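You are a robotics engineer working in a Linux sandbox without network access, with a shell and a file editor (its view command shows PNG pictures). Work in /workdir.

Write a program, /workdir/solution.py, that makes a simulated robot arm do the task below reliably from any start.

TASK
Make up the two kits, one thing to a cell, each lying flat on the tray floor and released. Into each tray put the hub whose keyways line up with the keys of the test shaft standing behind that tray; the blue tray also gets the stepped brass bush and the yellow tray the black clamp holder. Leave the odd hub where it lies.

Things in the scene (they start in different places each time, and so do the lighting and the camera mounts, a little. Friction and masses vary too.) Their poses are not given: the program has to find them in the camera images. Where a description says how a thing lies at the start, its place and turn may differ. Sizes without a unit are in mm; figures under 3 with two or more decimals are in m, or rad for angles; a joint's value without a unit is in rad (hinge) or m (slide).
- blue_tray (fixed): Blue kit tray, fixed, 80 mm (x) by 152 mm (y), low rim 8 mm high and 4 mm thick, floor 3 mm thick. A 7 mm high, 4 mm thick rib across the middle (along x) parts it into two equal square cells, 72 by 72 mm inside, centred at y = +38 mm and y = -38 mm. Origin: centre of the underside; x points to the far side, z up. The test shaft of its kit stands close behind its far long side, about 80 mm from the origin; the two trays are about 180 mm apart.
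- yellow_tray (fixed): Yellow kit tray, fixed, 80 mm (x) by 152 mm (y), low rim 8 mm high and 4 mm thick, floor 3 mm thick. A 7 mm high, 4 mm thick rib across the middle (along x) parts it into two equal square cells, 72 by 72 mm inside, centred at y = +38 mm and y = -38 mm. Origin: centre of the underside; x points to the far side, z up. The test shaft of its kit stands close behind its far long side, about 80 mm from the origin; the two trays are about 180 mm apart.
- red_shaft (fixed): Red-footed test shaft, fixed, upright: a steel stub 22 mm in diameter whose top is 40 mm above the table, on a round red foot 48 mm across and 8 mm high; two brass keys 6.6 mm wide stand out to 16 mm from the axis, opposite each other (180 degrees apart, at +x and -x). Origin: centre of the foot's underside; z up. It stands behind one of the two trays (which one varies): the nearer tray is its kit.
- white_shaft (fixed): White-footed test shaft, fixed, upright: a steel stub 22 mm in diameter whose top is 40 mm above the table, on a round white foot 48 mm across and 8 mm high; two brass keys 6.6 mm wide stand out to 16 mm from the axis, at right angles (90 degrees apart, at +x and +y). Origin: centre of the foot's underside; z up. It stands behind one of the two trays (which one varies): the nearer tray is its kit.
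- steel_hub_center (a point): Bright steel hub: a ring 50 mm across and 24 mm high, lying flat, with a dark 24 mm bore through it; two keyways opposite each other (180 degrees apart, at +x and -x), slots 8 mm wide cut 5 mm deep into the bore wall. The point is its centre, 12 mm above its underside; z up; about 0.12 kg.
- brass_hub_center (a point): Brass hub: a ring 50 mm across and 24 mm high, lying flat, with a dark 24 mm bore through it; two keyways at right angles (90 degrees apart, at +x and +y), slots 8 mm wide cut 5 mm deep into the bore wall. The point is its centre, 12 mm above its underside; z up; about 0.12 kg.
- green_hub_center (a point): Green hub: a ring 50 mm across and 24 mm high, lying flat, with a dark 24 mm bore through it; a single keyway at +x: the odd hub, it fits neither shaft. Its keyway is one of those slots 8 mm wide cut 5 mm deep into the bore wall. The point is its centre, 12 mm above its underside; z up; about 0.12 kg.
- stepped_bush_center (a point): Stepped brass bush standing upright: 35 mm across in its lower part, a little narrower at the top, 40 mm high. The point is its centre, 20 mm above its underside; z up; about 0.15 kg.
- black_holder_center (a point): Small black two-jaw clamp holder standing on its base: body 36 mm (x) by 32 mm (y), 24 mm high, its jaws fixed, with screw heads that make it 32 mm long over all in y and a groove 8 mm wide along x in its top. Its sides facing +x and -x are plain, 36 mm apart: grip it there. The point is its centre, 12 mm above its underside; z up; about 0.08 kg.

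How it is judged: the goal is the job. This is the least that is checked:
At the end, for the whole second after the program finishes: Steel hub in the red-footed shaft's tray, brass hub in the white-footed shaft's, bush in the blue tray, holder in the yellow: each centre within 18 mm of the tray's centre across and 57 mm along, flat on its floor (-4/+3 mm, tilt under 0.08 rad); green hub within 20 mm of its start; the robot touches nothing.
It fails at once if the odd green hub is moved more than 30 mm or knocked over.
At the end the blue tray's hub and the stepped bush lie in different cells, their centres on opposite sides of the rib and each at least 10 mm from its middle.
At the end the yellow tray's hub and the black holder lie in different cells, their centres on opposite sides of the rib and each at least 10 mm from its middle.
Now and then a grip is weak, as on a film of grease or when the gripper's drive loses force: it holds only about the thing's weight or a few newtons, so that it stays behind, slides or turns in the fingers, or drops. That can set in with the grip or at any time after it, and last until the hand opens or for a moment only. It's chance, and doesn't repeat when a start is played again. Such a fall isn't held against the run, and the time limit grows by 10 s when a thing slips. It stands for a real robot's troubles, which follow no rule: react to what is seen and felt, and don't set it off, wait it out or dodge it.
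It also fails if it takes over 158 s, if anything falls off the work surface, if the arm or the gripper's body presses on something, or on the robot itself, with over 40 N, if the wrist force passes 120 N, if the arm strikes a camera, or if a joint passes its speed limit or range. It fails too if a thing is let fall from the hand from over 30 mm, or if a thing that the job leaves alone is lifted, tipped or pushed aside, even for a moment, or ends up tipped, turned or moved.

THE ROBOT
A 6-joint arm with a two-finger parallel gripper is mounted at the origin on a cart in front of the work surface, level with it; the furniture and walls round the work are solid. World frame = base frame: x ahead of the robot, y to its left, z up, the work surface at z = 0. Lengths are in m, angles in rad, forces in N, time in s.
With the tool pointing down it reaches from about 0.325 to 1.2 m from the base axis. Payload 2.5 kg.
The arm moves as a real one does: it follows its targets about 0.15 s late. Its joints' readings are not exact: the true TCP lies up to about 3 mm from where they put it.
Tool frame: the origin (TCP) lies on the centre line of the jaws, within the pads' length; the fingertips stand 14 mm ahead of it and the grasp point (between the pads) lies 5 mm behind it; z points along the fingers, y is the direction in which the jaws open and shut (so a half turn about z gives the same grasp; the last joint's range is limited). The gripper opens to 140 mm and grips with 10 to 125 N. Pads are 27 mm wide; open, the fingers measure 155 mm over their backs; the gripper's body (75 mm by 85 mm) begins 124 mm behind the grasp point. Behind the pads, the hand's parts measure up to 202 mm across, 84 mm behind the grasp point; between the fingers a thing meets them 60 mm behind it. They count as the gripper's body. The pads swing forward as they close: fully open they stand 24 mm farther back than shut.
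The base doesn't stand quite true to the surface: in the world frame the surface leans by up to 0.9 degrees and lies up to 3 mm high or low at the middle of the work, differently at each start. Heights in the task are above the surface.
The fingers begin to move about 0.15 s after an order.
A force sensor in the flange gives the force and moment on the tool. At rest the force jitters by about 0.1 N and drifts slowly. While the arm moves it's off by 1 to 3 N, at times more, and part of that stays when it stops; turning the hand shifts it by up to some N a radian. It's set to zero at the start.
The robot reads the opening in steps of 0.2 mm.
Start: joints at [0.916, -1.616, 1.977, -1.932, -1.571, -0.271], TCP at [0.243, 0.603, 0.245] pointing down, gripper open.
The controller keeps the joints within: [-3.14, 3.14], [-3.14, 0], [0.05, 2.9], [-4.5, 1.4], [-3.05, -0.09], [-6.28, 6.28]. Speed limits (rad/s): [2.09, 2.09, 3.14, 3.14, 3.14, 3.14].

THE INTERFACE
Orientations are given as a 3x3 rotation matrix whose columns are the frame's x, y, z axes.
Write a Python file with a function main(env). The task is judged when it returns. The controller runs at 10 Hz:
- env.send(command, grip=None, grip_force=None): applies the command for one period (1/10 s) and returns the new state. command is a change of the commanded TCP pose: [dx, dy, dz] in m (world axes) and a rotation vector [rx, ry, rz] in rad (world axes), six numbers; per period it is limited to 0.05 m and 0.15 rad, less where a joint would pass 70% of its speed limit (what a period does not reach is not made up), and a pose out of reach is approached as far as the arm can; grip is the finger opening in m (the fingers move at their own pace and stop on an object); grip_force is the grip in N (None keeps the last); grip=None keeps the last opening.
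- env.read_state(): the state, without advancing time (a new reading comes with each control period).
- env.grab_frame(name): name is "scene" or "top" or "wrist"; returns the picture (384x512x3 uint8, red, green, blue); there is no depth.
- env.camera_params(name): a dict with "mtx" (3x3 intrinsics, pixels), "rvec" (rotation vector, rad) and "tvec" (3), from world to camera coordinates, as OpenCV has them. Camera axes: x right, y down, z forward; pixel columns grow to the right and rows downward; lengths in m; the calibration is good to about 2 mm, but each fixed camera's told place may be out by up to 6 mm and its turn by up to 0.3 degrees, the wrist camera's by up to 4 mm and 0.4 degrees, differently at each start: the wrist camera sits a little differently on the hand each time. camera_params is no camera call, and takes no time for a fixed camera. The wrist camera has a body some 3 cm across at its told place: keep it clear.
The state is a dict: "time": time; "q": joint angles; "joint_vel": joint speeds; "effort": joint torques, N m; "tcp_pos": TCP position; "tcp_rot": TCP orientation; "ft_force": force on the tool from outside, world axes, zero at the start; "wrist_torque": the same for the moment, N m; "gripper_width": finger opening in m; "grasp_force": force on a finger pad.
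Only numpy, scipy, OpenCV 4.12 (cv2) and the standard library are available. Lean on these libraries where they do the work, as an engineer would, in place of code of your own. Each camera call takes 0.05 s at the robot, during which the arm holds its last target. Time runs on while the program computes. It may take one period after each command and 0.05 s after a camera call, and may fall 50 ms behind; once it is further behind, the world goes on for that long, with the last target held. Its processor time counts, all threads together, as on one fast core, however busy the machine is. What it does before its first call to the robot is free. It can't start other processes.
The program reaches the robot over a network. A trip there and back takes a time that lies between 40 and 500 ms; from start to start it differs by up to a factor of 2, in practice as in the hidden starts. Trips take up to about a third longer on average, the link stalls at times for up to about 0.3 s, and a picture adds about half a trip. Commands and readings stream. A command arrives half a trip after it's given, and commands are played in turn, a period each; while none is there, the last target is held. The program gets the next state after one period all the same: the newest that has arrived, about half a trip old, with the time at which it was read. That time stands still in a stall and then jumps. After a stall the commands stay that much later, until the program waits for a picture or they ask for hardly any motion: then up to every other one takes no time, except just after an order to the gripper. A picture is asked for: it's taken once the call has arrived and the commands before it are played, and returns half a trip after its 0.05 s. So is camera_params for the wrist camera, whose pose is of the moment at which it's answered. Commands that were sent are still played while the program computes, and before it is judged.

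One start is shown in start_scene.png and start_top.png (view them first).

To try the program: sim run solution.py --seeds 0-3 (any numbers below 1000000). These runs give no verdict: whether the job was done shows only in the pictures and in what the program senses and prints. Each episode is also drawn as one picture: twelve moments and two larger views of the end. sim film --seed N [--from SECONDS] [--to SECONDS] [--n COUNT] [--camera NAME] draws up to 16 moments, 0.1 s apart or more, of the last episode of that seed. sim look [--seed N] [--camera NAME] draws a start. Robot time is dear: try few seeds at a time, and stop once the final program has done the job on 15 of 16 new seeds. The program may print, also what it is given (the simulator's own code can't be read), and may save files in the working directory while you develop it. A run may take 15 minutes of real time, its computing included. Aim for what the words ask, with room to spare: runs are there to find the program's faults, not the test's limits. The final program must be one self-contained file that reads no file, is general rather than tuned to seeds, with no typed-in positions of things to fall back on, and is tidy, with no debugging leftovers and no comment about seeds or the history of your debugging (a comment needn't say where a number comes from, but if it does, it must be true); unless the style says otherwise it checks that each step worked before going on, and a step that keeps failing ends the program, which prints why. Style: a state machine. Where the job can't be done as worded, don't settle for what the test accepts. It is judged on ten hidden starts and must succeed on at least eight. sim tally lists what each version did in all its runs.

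View /workdir/start_scene.png

View /workdir/start_top.png

```bash
cd /workdir; ls -la; sim --help; sim run --help; sim look --help; sim film --help; nproc; python3 -c "import cv2,scipy,numpy;print(cv2.__version__,scipy.__version__,numpy.__version__)"
```

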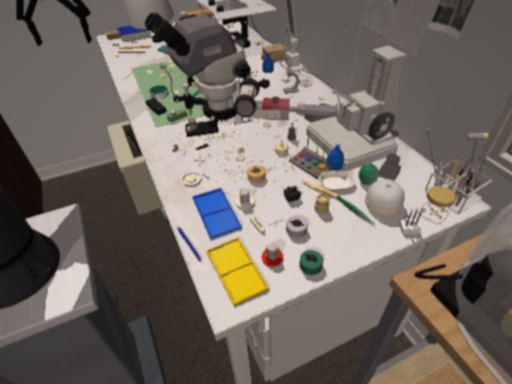

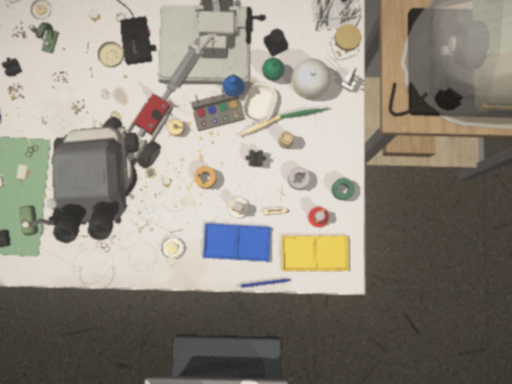

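```text
total 556
drwxr-xr-x  3 agent agent   4096 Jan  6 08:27 .
drwxr-xr-x 23 root  root    4096 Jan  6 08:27 ..
drwxr-xr-x  2 agent agent   4096 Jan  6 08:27 pics
-rw-r--r--  1 agent agent 265427 Jan  1  1970 start_scene.png
-rw-r--r--  1 agent agent 290705 Jan  1  1970 start_top.png
usage: sim [-h] {run,look,film,tally} ...

positional arguments:
  {run,look,film,tally}

options:
  -h, --help            show this help message and exit
usage: sim run [-h] [--seeds SEEDS] [--film] program

positional arguments:
  program

options:
  -h, --help     show this help message and exit
  --seeds SEEDS
  --film
usage: sim look [-h] [--seed SEED] [--camera CAMERA]

options:
  -h, --help       show this help message and exit
  --seed SEED
  --camera CAMERA
usage: sim film [-h] [--seed SEED] [--from START] [--to STOP] [--n N]
                [--camera CAMERA]

options:
  -h, --help       show this help message and exit
  --seed SEED
  --from START
  --to STOP
  --n N
  --camera CAMERA
4
4.12.0 1.16.1 2.3.5
```

```bash
cd /workdir; for s in 0 1 2 3 4 5; do sim look --seed $s --camera top; done; sim look --seed 0 --camera wrist;sim look --seed 1; ls pics; sim tally
```

```text
picture: /workdir/pics/look_1.png
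picture: /workdir/pics/look_2.png
picture: /workdir/pics/look_3.png
picture: /workdir/pics/look_4.png
picture: /workdir/pics/look_5.png
picture: /workdir/pics/look_6.png
picture: /workdir/pics/look_7.png
picture: /workdir/pics/look_8.png
look_1.png
look_2.png
look_3.png
look_4.png
look_5.png
look_6.png
look_7.png
look_8.png
no runs yet
```

```bash
cd /workdir; python3 -c "
import cv2,numpy as np
ims=[cv2.imread(f'pics/look_{i}.png') for i in range(1,9)]
print([i.shape for i in ims])
ims=[cv2.resize(i,(768,576)) for i in ims]
cv2.imwrite('m.png',np.vstack([np.hstack(ims[i:i+2]) for i in (0,2,4)]))
"
```

View /workdir/m.png

View /workdir/pics/look_7.png

View /workdir/pics/look_8.png

```text
[(384, 512, 3), (384, 512, 3), (384, 512, 3), (384, 512, 3), (384, 512, 3), (384, 512, 3), (384, 512, 3), (384, 512, 3)]
```

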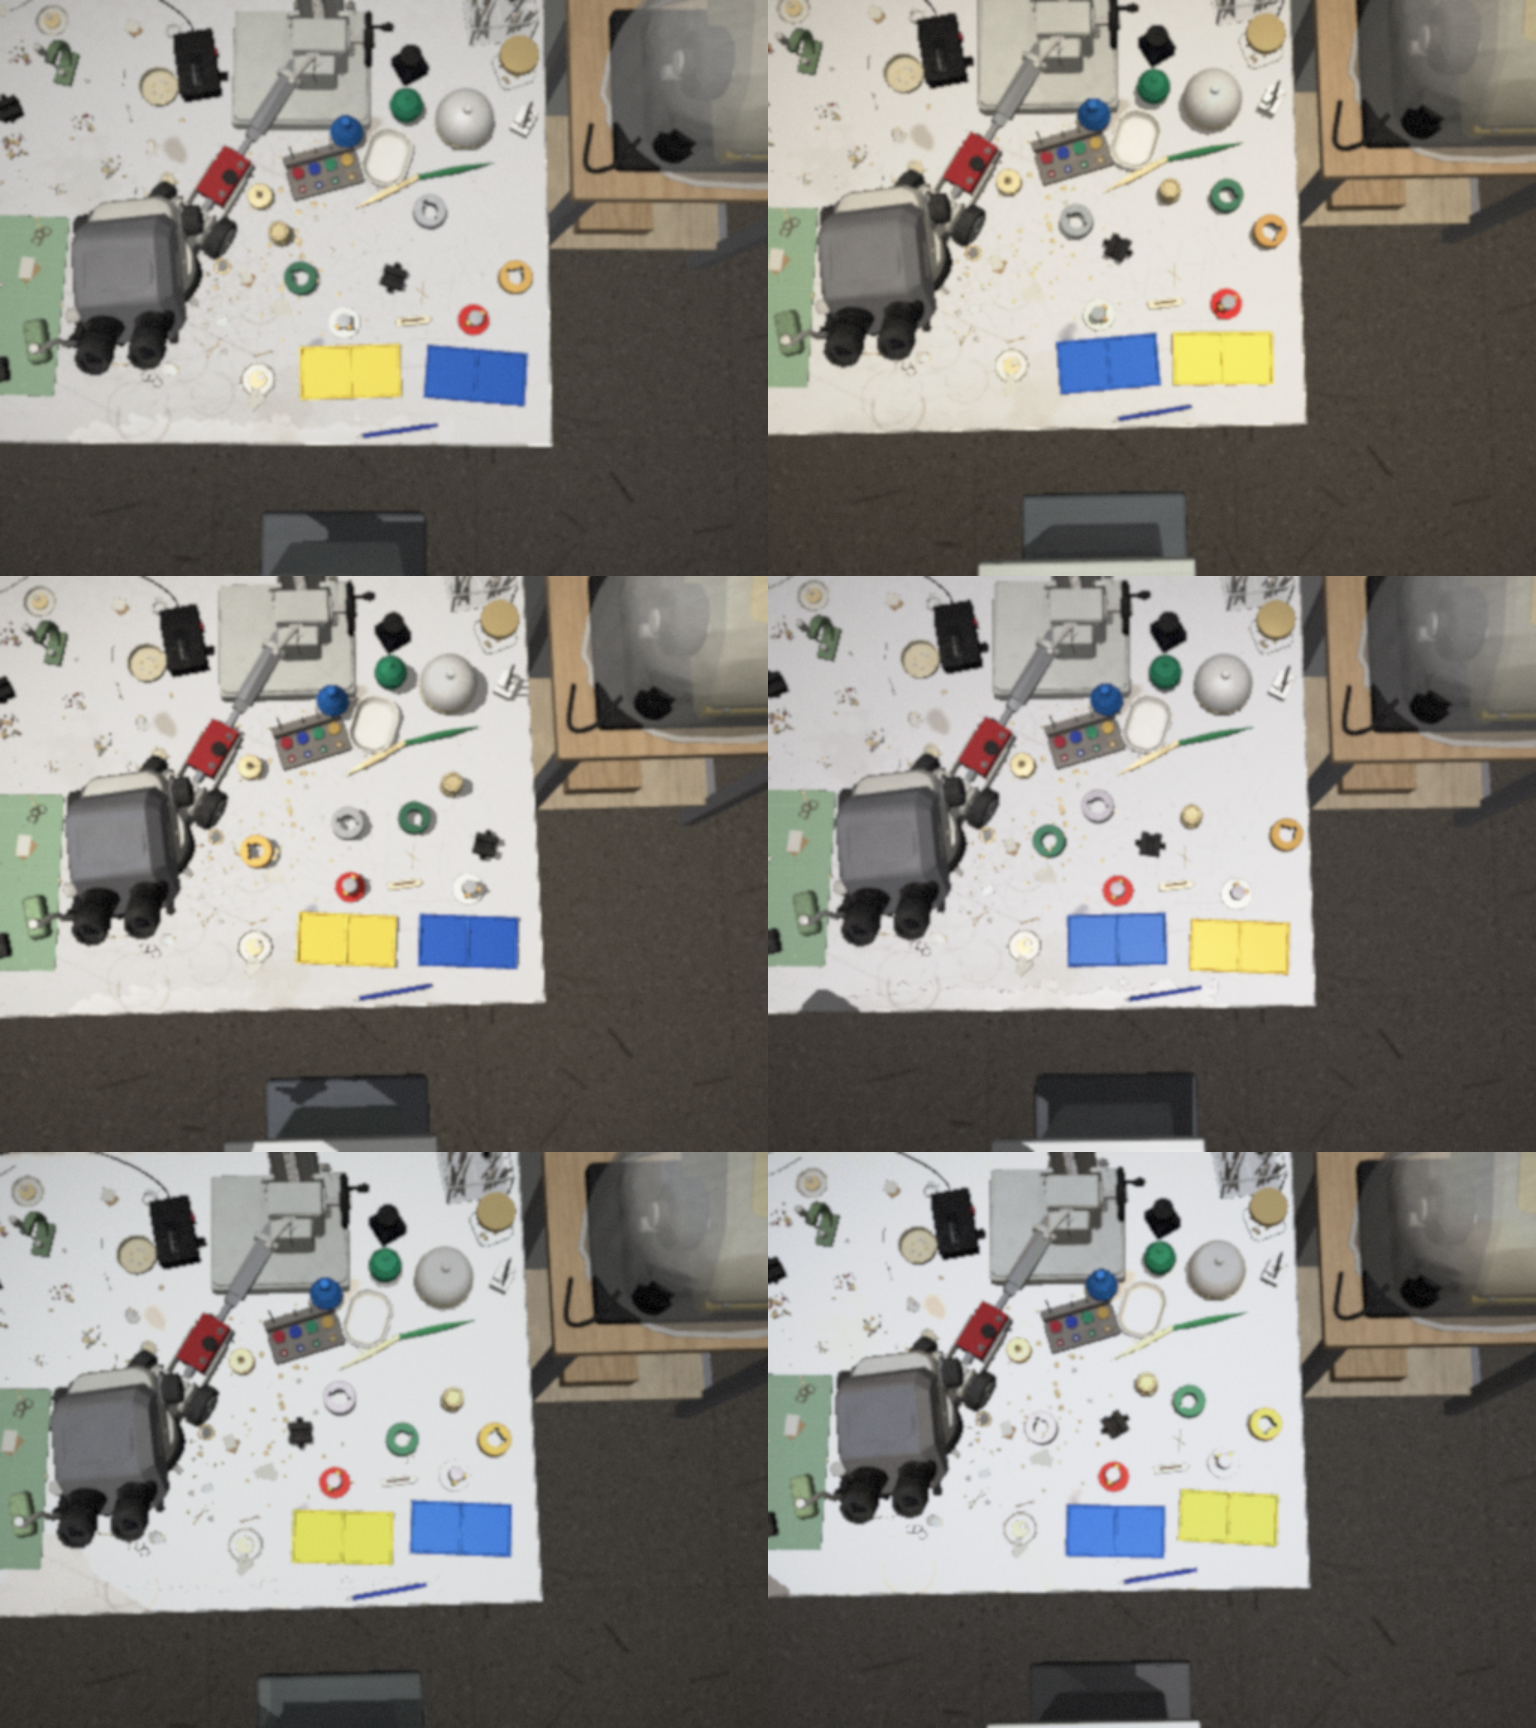

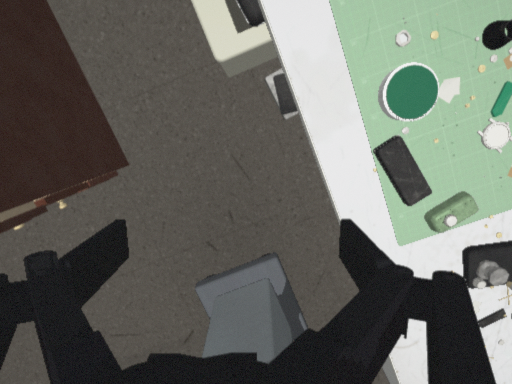

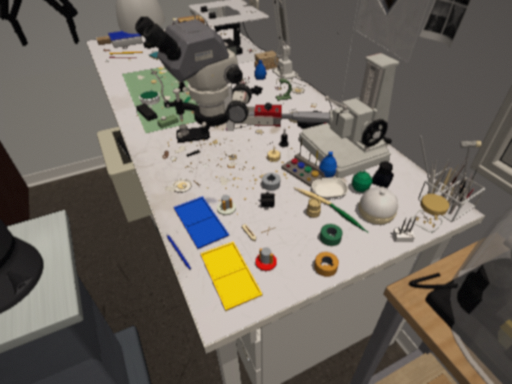

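```bash
cd /workdir; mkdir -p d; cat > probe0.py <<'E'
import numpy as np, cv2, pickle, time
def main(env):
    np.set_printoptions(precision=4,suppress=True)
    s=env.read_state(); print(s)
    out={'s':s}
    for n in ('top','scene','wrist'):
        im=env.grab_frame(n); p=env.camera_params(n); out[n]=(im,p)
        R=cv2.Rodrigues(np.array(p['rvec'],float))[0]; c=-R.T@np.ravel(p['tvec'])
        print(n,p,c,R.T,env.read_state()['time'])
    print(s['tcp_rot'].T@(c-s['tcp_pos']), s['tcp_rot'].T@R.T)
    for i in range(5): print(env.send(np.zeros(6))['time'])
    pickle.dump(out,open('d/p0.pkl','wb'))
E
sim run probe0.py --seeds 0; ls d pics
```

```text
seed 0: ran (4.34 s)
  peaks (forces smoothed over 0.04 s; joint_speed as a share of its limit): {'wrist_N': 0.03, 'joint_speed': 0.0}
  printed:
    {'time': 0.0, 'q': array([ 0.916 , -1.6163,  1.9774, -1.9319, -1.5708, -0.271 ]), 'joint_vel': array([ 0.0006, -0.0002, -0.0007, -0.001 , -0.0001, -0.0004]), 'effort': array([ -0.007 , -40.5791, -44.5666,  -4.2431,  -0.0186,   0.0015]), 'tcp_pos': array([0.2434, 0.6027, 0.2452]), 'tcp_rot': array([[ 0.3744,  0.9273,  0.    ],
           [ 0.9273, -0.3744, -0.    ],
           [ 0.    ,  0.    , -1.    ]]), 'ft_force': array([0., 0., 0.]), 'wrist_torque': array([-0.0001, -0.0012,  0.0007]), 'grasp_force': 0.0, 'gripper_width': 0.14007}
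    top {'mtx': array([[592.8874,   0.    , 251.9545],
           [  0.    , 592.8874, 189.9671],
           [  0.    ,   0.    ,   1.    ]]), 'rvec': array([ 2.1513, -2.1465,  0.1375]), 'tvec': array([-0.0725,  0.5829,  1.2861])} [ 0.4057 -0.08    1.3521] [[ 0.0026 -0.991   0.1338]
     [-1.     -0.0018  0.0066]
     [-0.0063 -0.1339 -0.991 ]] 0.4167
    scene {'mtx': array([[354.1274,   0.    , 262.5706],
           [  0.    , 354.1274, 199.8441],
           [  0.    ,   0.    ,   1.    ]]), 'rvec': array([ 2.2636, -0.5421,  0.1976]), 'tvec': array([-0.5401,  0.1524,  0.7672])} [ 0.2982 -0.6576  0.6182] [[ 0.8967 -0.3196  0.3061]
     [-0.4416 -0.6015  0.6657]
     [-0.0286 -0.7322 -0.6805]] 1.0167
    wrist {'mtx': array([[317.2904,   0.    , 258.5816],
           [  0.    , 317.2904, 192.7801],
           [  0.    ,   0.    ,   1.    ]]), 'rvec': array([-2.869 ,  0.5564,  0.0623]), 'tvec': array([-0.018 ,  0.6052,  0.6033])} [0.2871 0.6642 0.4548] [[ 0.9275 -0.3646 -0.0826]
     [-0.3738 -0.9046 -0.2047]
     [-0.0001  0.2208 -0.9753]] 2.0583
    [ 0.0734  0.0175 -0.2096] [[ 0.0006 -0.9753 -0.2208]
     [ 1.      0.0006  0.    ]
     [ 0.0001 -0.2208  0.9753]]
    2.1917
    2.2583
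    2.3583
    2.475
    2.5583
seed 0 drawn, picture: /workdir/pics/film_1_0.png
1 run
d:
p0.pkl

pics:
film_1_0.png
look_1.png
look_2.png
look_3.png
look_4.png
look_5.png
look_6.png
look_7.png
look_8.png
```

```bash
cd /workdir; cat > u.py <<'E'
import numpy as np, cv2, pickle
def P(p):
    R=cv2.Rodrigues(np.array(p['rvec'],float))[0]
    return np.array(p['mtx'])@np.c_[R,np.ravel(p['tvec'])]
def rect(im,p,z=0,x1=1.0,y1=0.6,x0=0.3,y0=-0.5,res=0.001,grid=True):
    A=np.array([[0,-res,x1],[-res,0,y1],[0,0,z],[0,0,1]])
    o=cv2.warpPerspective(im,P(p)@A,(int((y1-y0)/res),int((x1-x0)/res)),flags=cv2.INTER_CUBIC|cv2.WARP_INVERSE_MAP)
    if grid:
        for x in np.arange(np.ceil(x0*10)/10,x1,0.1):
            r=int((x1-x)/res); cv2.line(o,(0,r),(o.shape[1],r),(255,0,255),1); cv2.putText(o,f'{x:.1f}',(0,r-2),0,0.5,(255,0,0),1)
        for y in np.arange(np.ceil(y0*10)/10,y1,0.1):
            c=int((y1-y)/res); cv2.line(o,(c,0),(c,o.shape[0]),(255,0,255),1); cv2.putText(o,f'{y:.1f}',(c,12),0,0.5,(255,0,0),1)
    return o
E
python3 -c "
from u import *
o=pickle.load(open('d/p0.pkl','rb'))
cv2.imwrite('m.png',rect(*o['top'])[...,::-1])
cv2.imwrite('m2.png',cv2.resize(o['scene'][0],None,fx=3,fy=3,interpolation=cv2.INTER_CUBIC)[...,::-1])
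"
```

View /workdir/m.png

View /workdir/m2.png

View /workdir/pics/film_1_0.png

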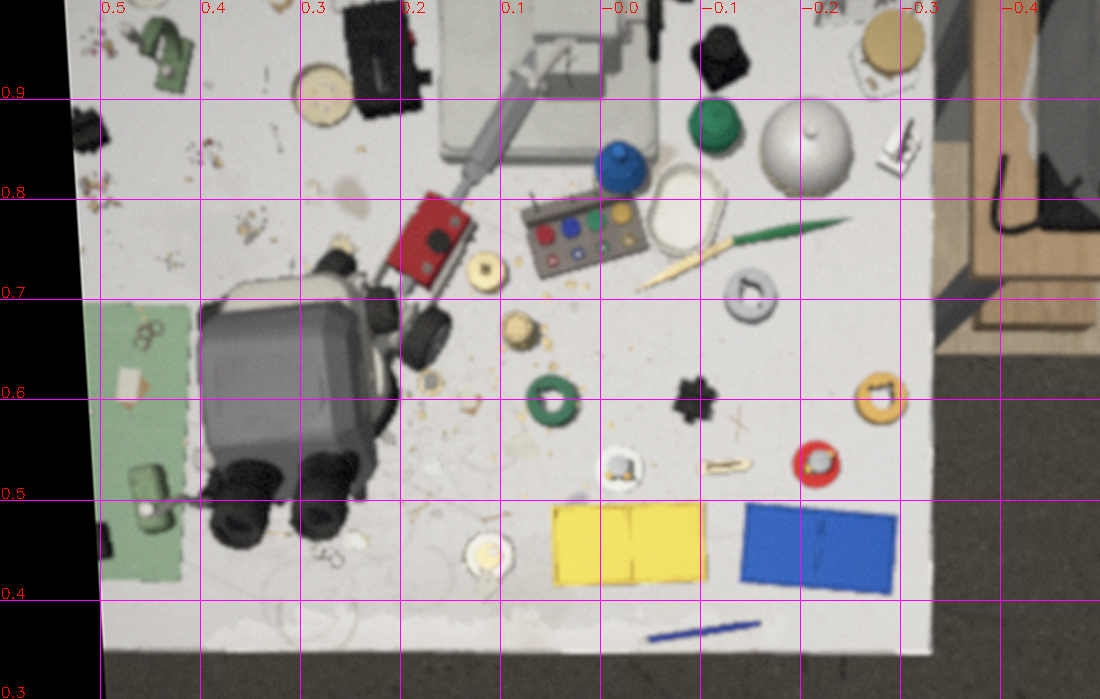

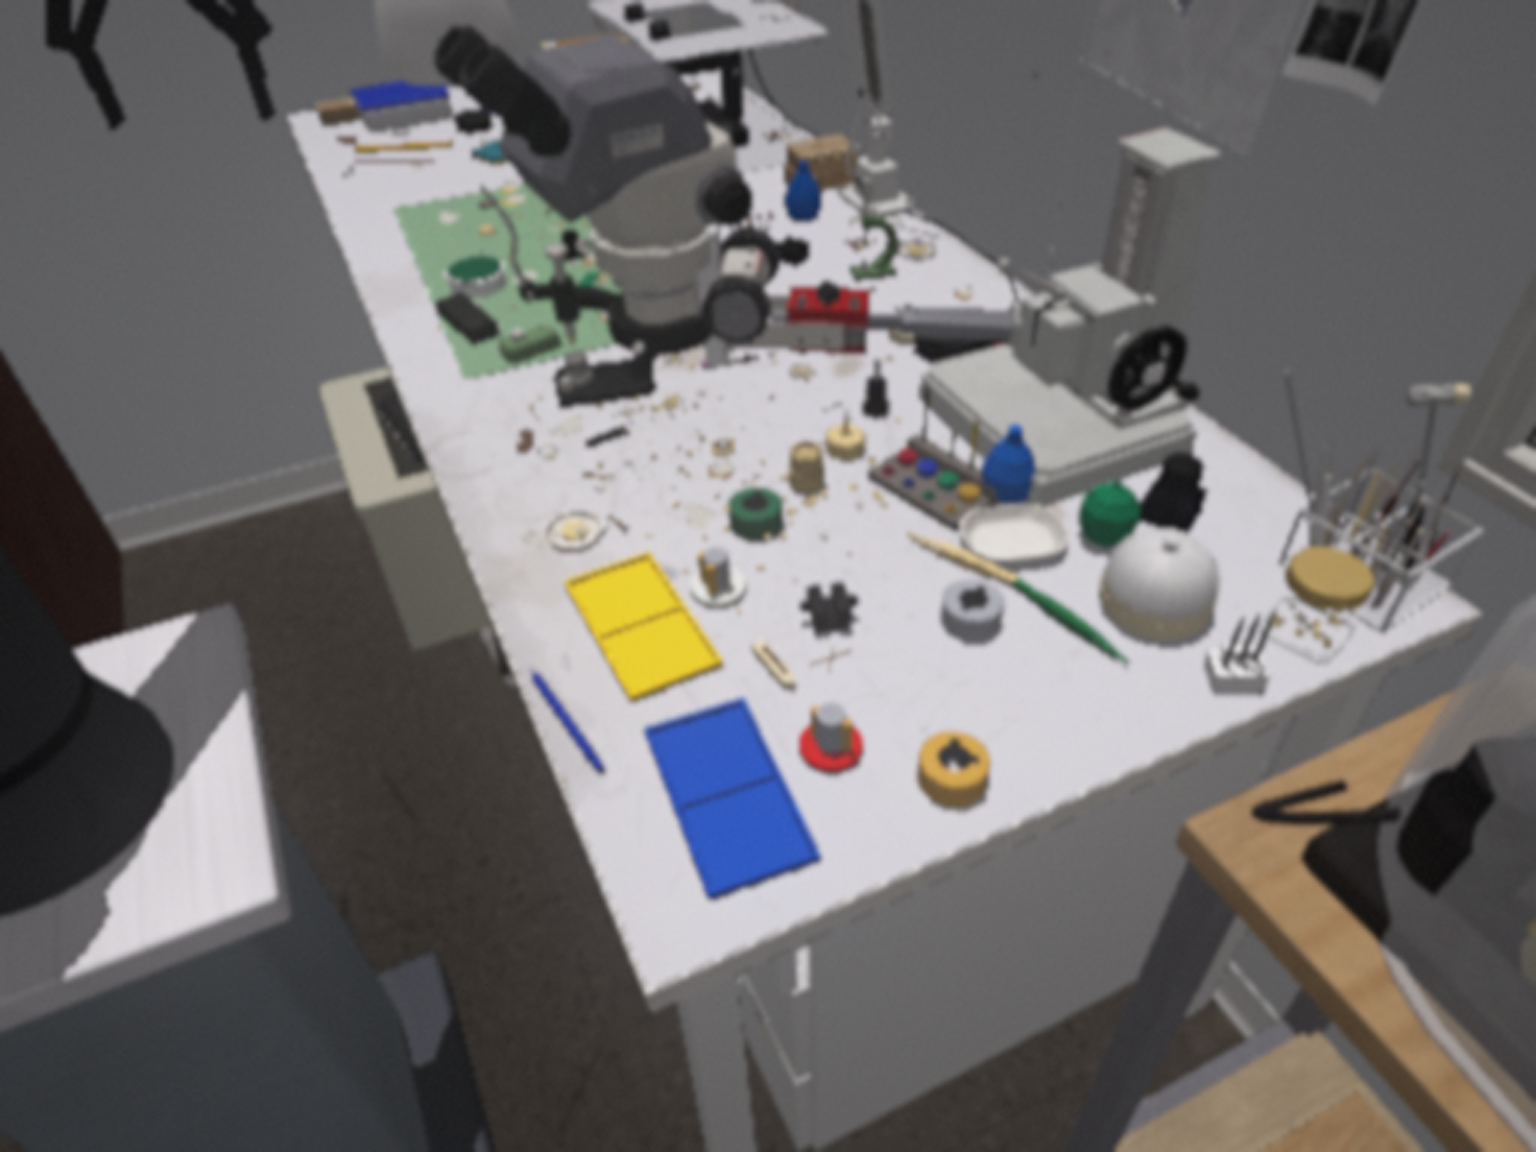

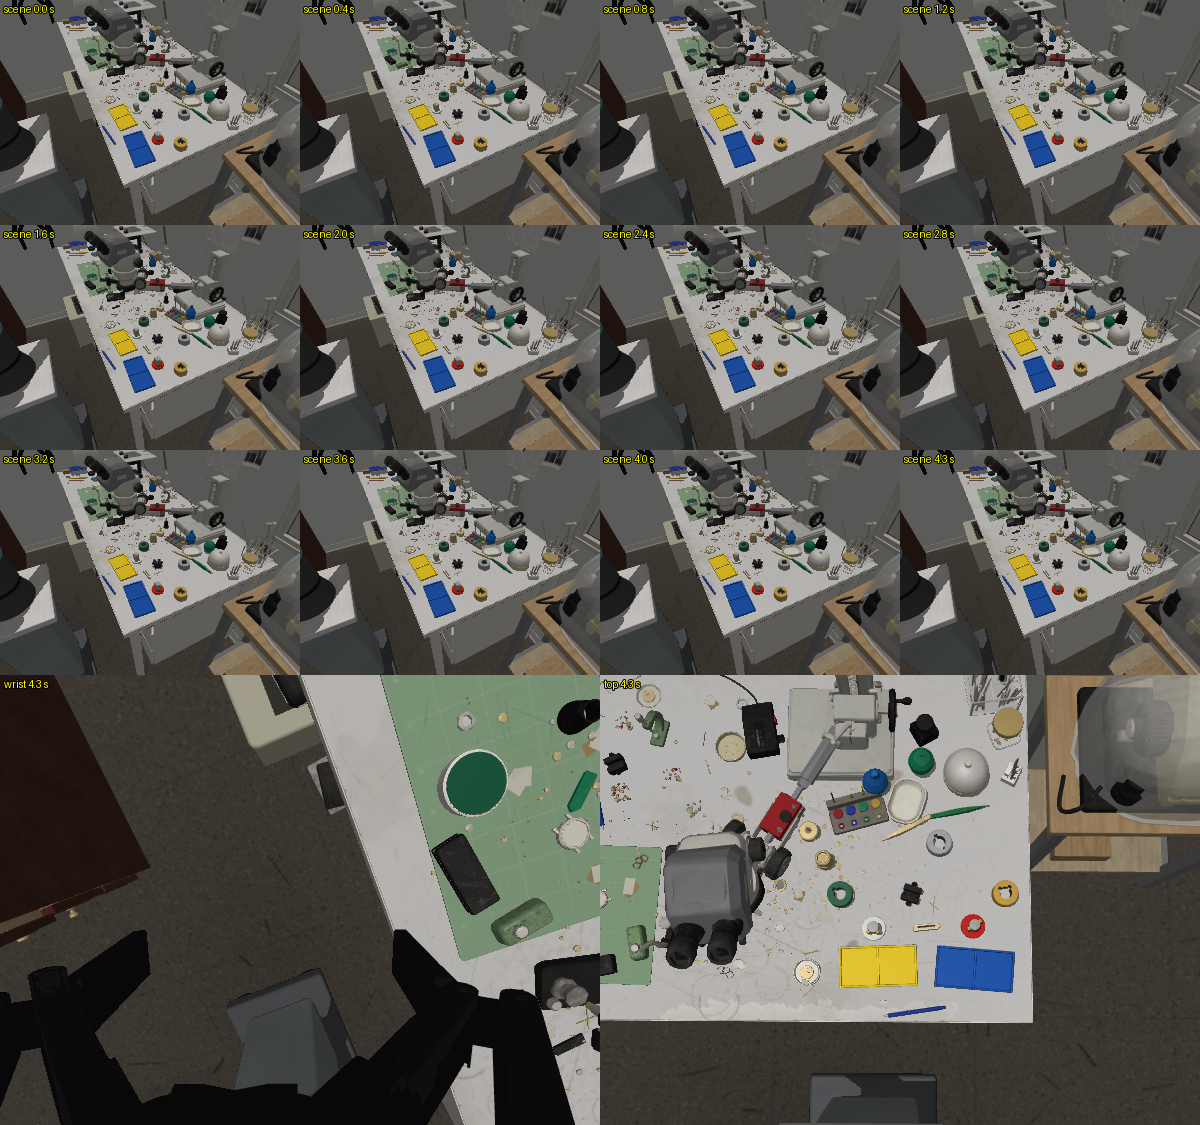

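```bash
cd /workdir; python3 -c "
from u import *
o=pickle.load(open('d/p0.pkl','rb'))
Pt,Ps=P(o['top'][1]),P(o['scene'][1])
def tri(n,xy,s):
    t=Pt@np.r_[xy,0,1]; t=t[:2]/t[2]
    X=cv2.triangulatePoints(Pt,Ps,t.reshape(2,1),np.array(s,float).reshape(2,1)/3).ravel(); X=X/X[3]
    r=Ps@X; print(n,X[:3].round(3),(r[:2]/r[2]*3-s).round())
tri('eyeR',(0.48,0.282),(478,65))
tri('eyeL',(0.475,0.36),(455,45))
tri('knob',(0.66,0.172),(737,310))
tri('red knob',(0.757,0.162),(828,292))
tri('head top',(0.68,0.29),(650,75))
tri('head top',(0.56,0.27),(590,100))
tri('upper knob',(0.69,0.215),(728,198))
tri('blue bottle',(0.848,-0.018),(1015,430))
tri('dome',(0.867,-0.21),(1170,545))
tri('spool',(0.728,0.114),(846,420))
tri('bush',(0.67,0.083),(806,450))
"
for s in $(seq 6 45); do sim look --seed $s --camera top; done | tail -2
```

```text
eyeR [0.458 0.179 0.387] [ 4. -1.]
eyeL [0.454 0.234 0.388] [ 4. -1.]
knob [0.628 0.141 0.168] [ 1. -0.]
red knob [0.713 0.132 0.168] [ 0. -0.]
head top [0.603 0.194 0.355] [17. -4.]
head top [0.523 0.179 0.35 ] [-12.   2.]
upper knob [0.635 0.158 0.261] [ 2. -0.]
blue bottle [ 0.823 -0.021  0.075] [ 1. -0.]
dome [ 0.844 -0.203  0.066] [ 1. -0.]
spool [0.718 0.108 0.044] [-1.  0.]
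bush [0.661 0.077 0.046] [ 0. -0.]
picture: /workdir/pics/look_47.png
picture: /workdir/pics/look_48.png
```

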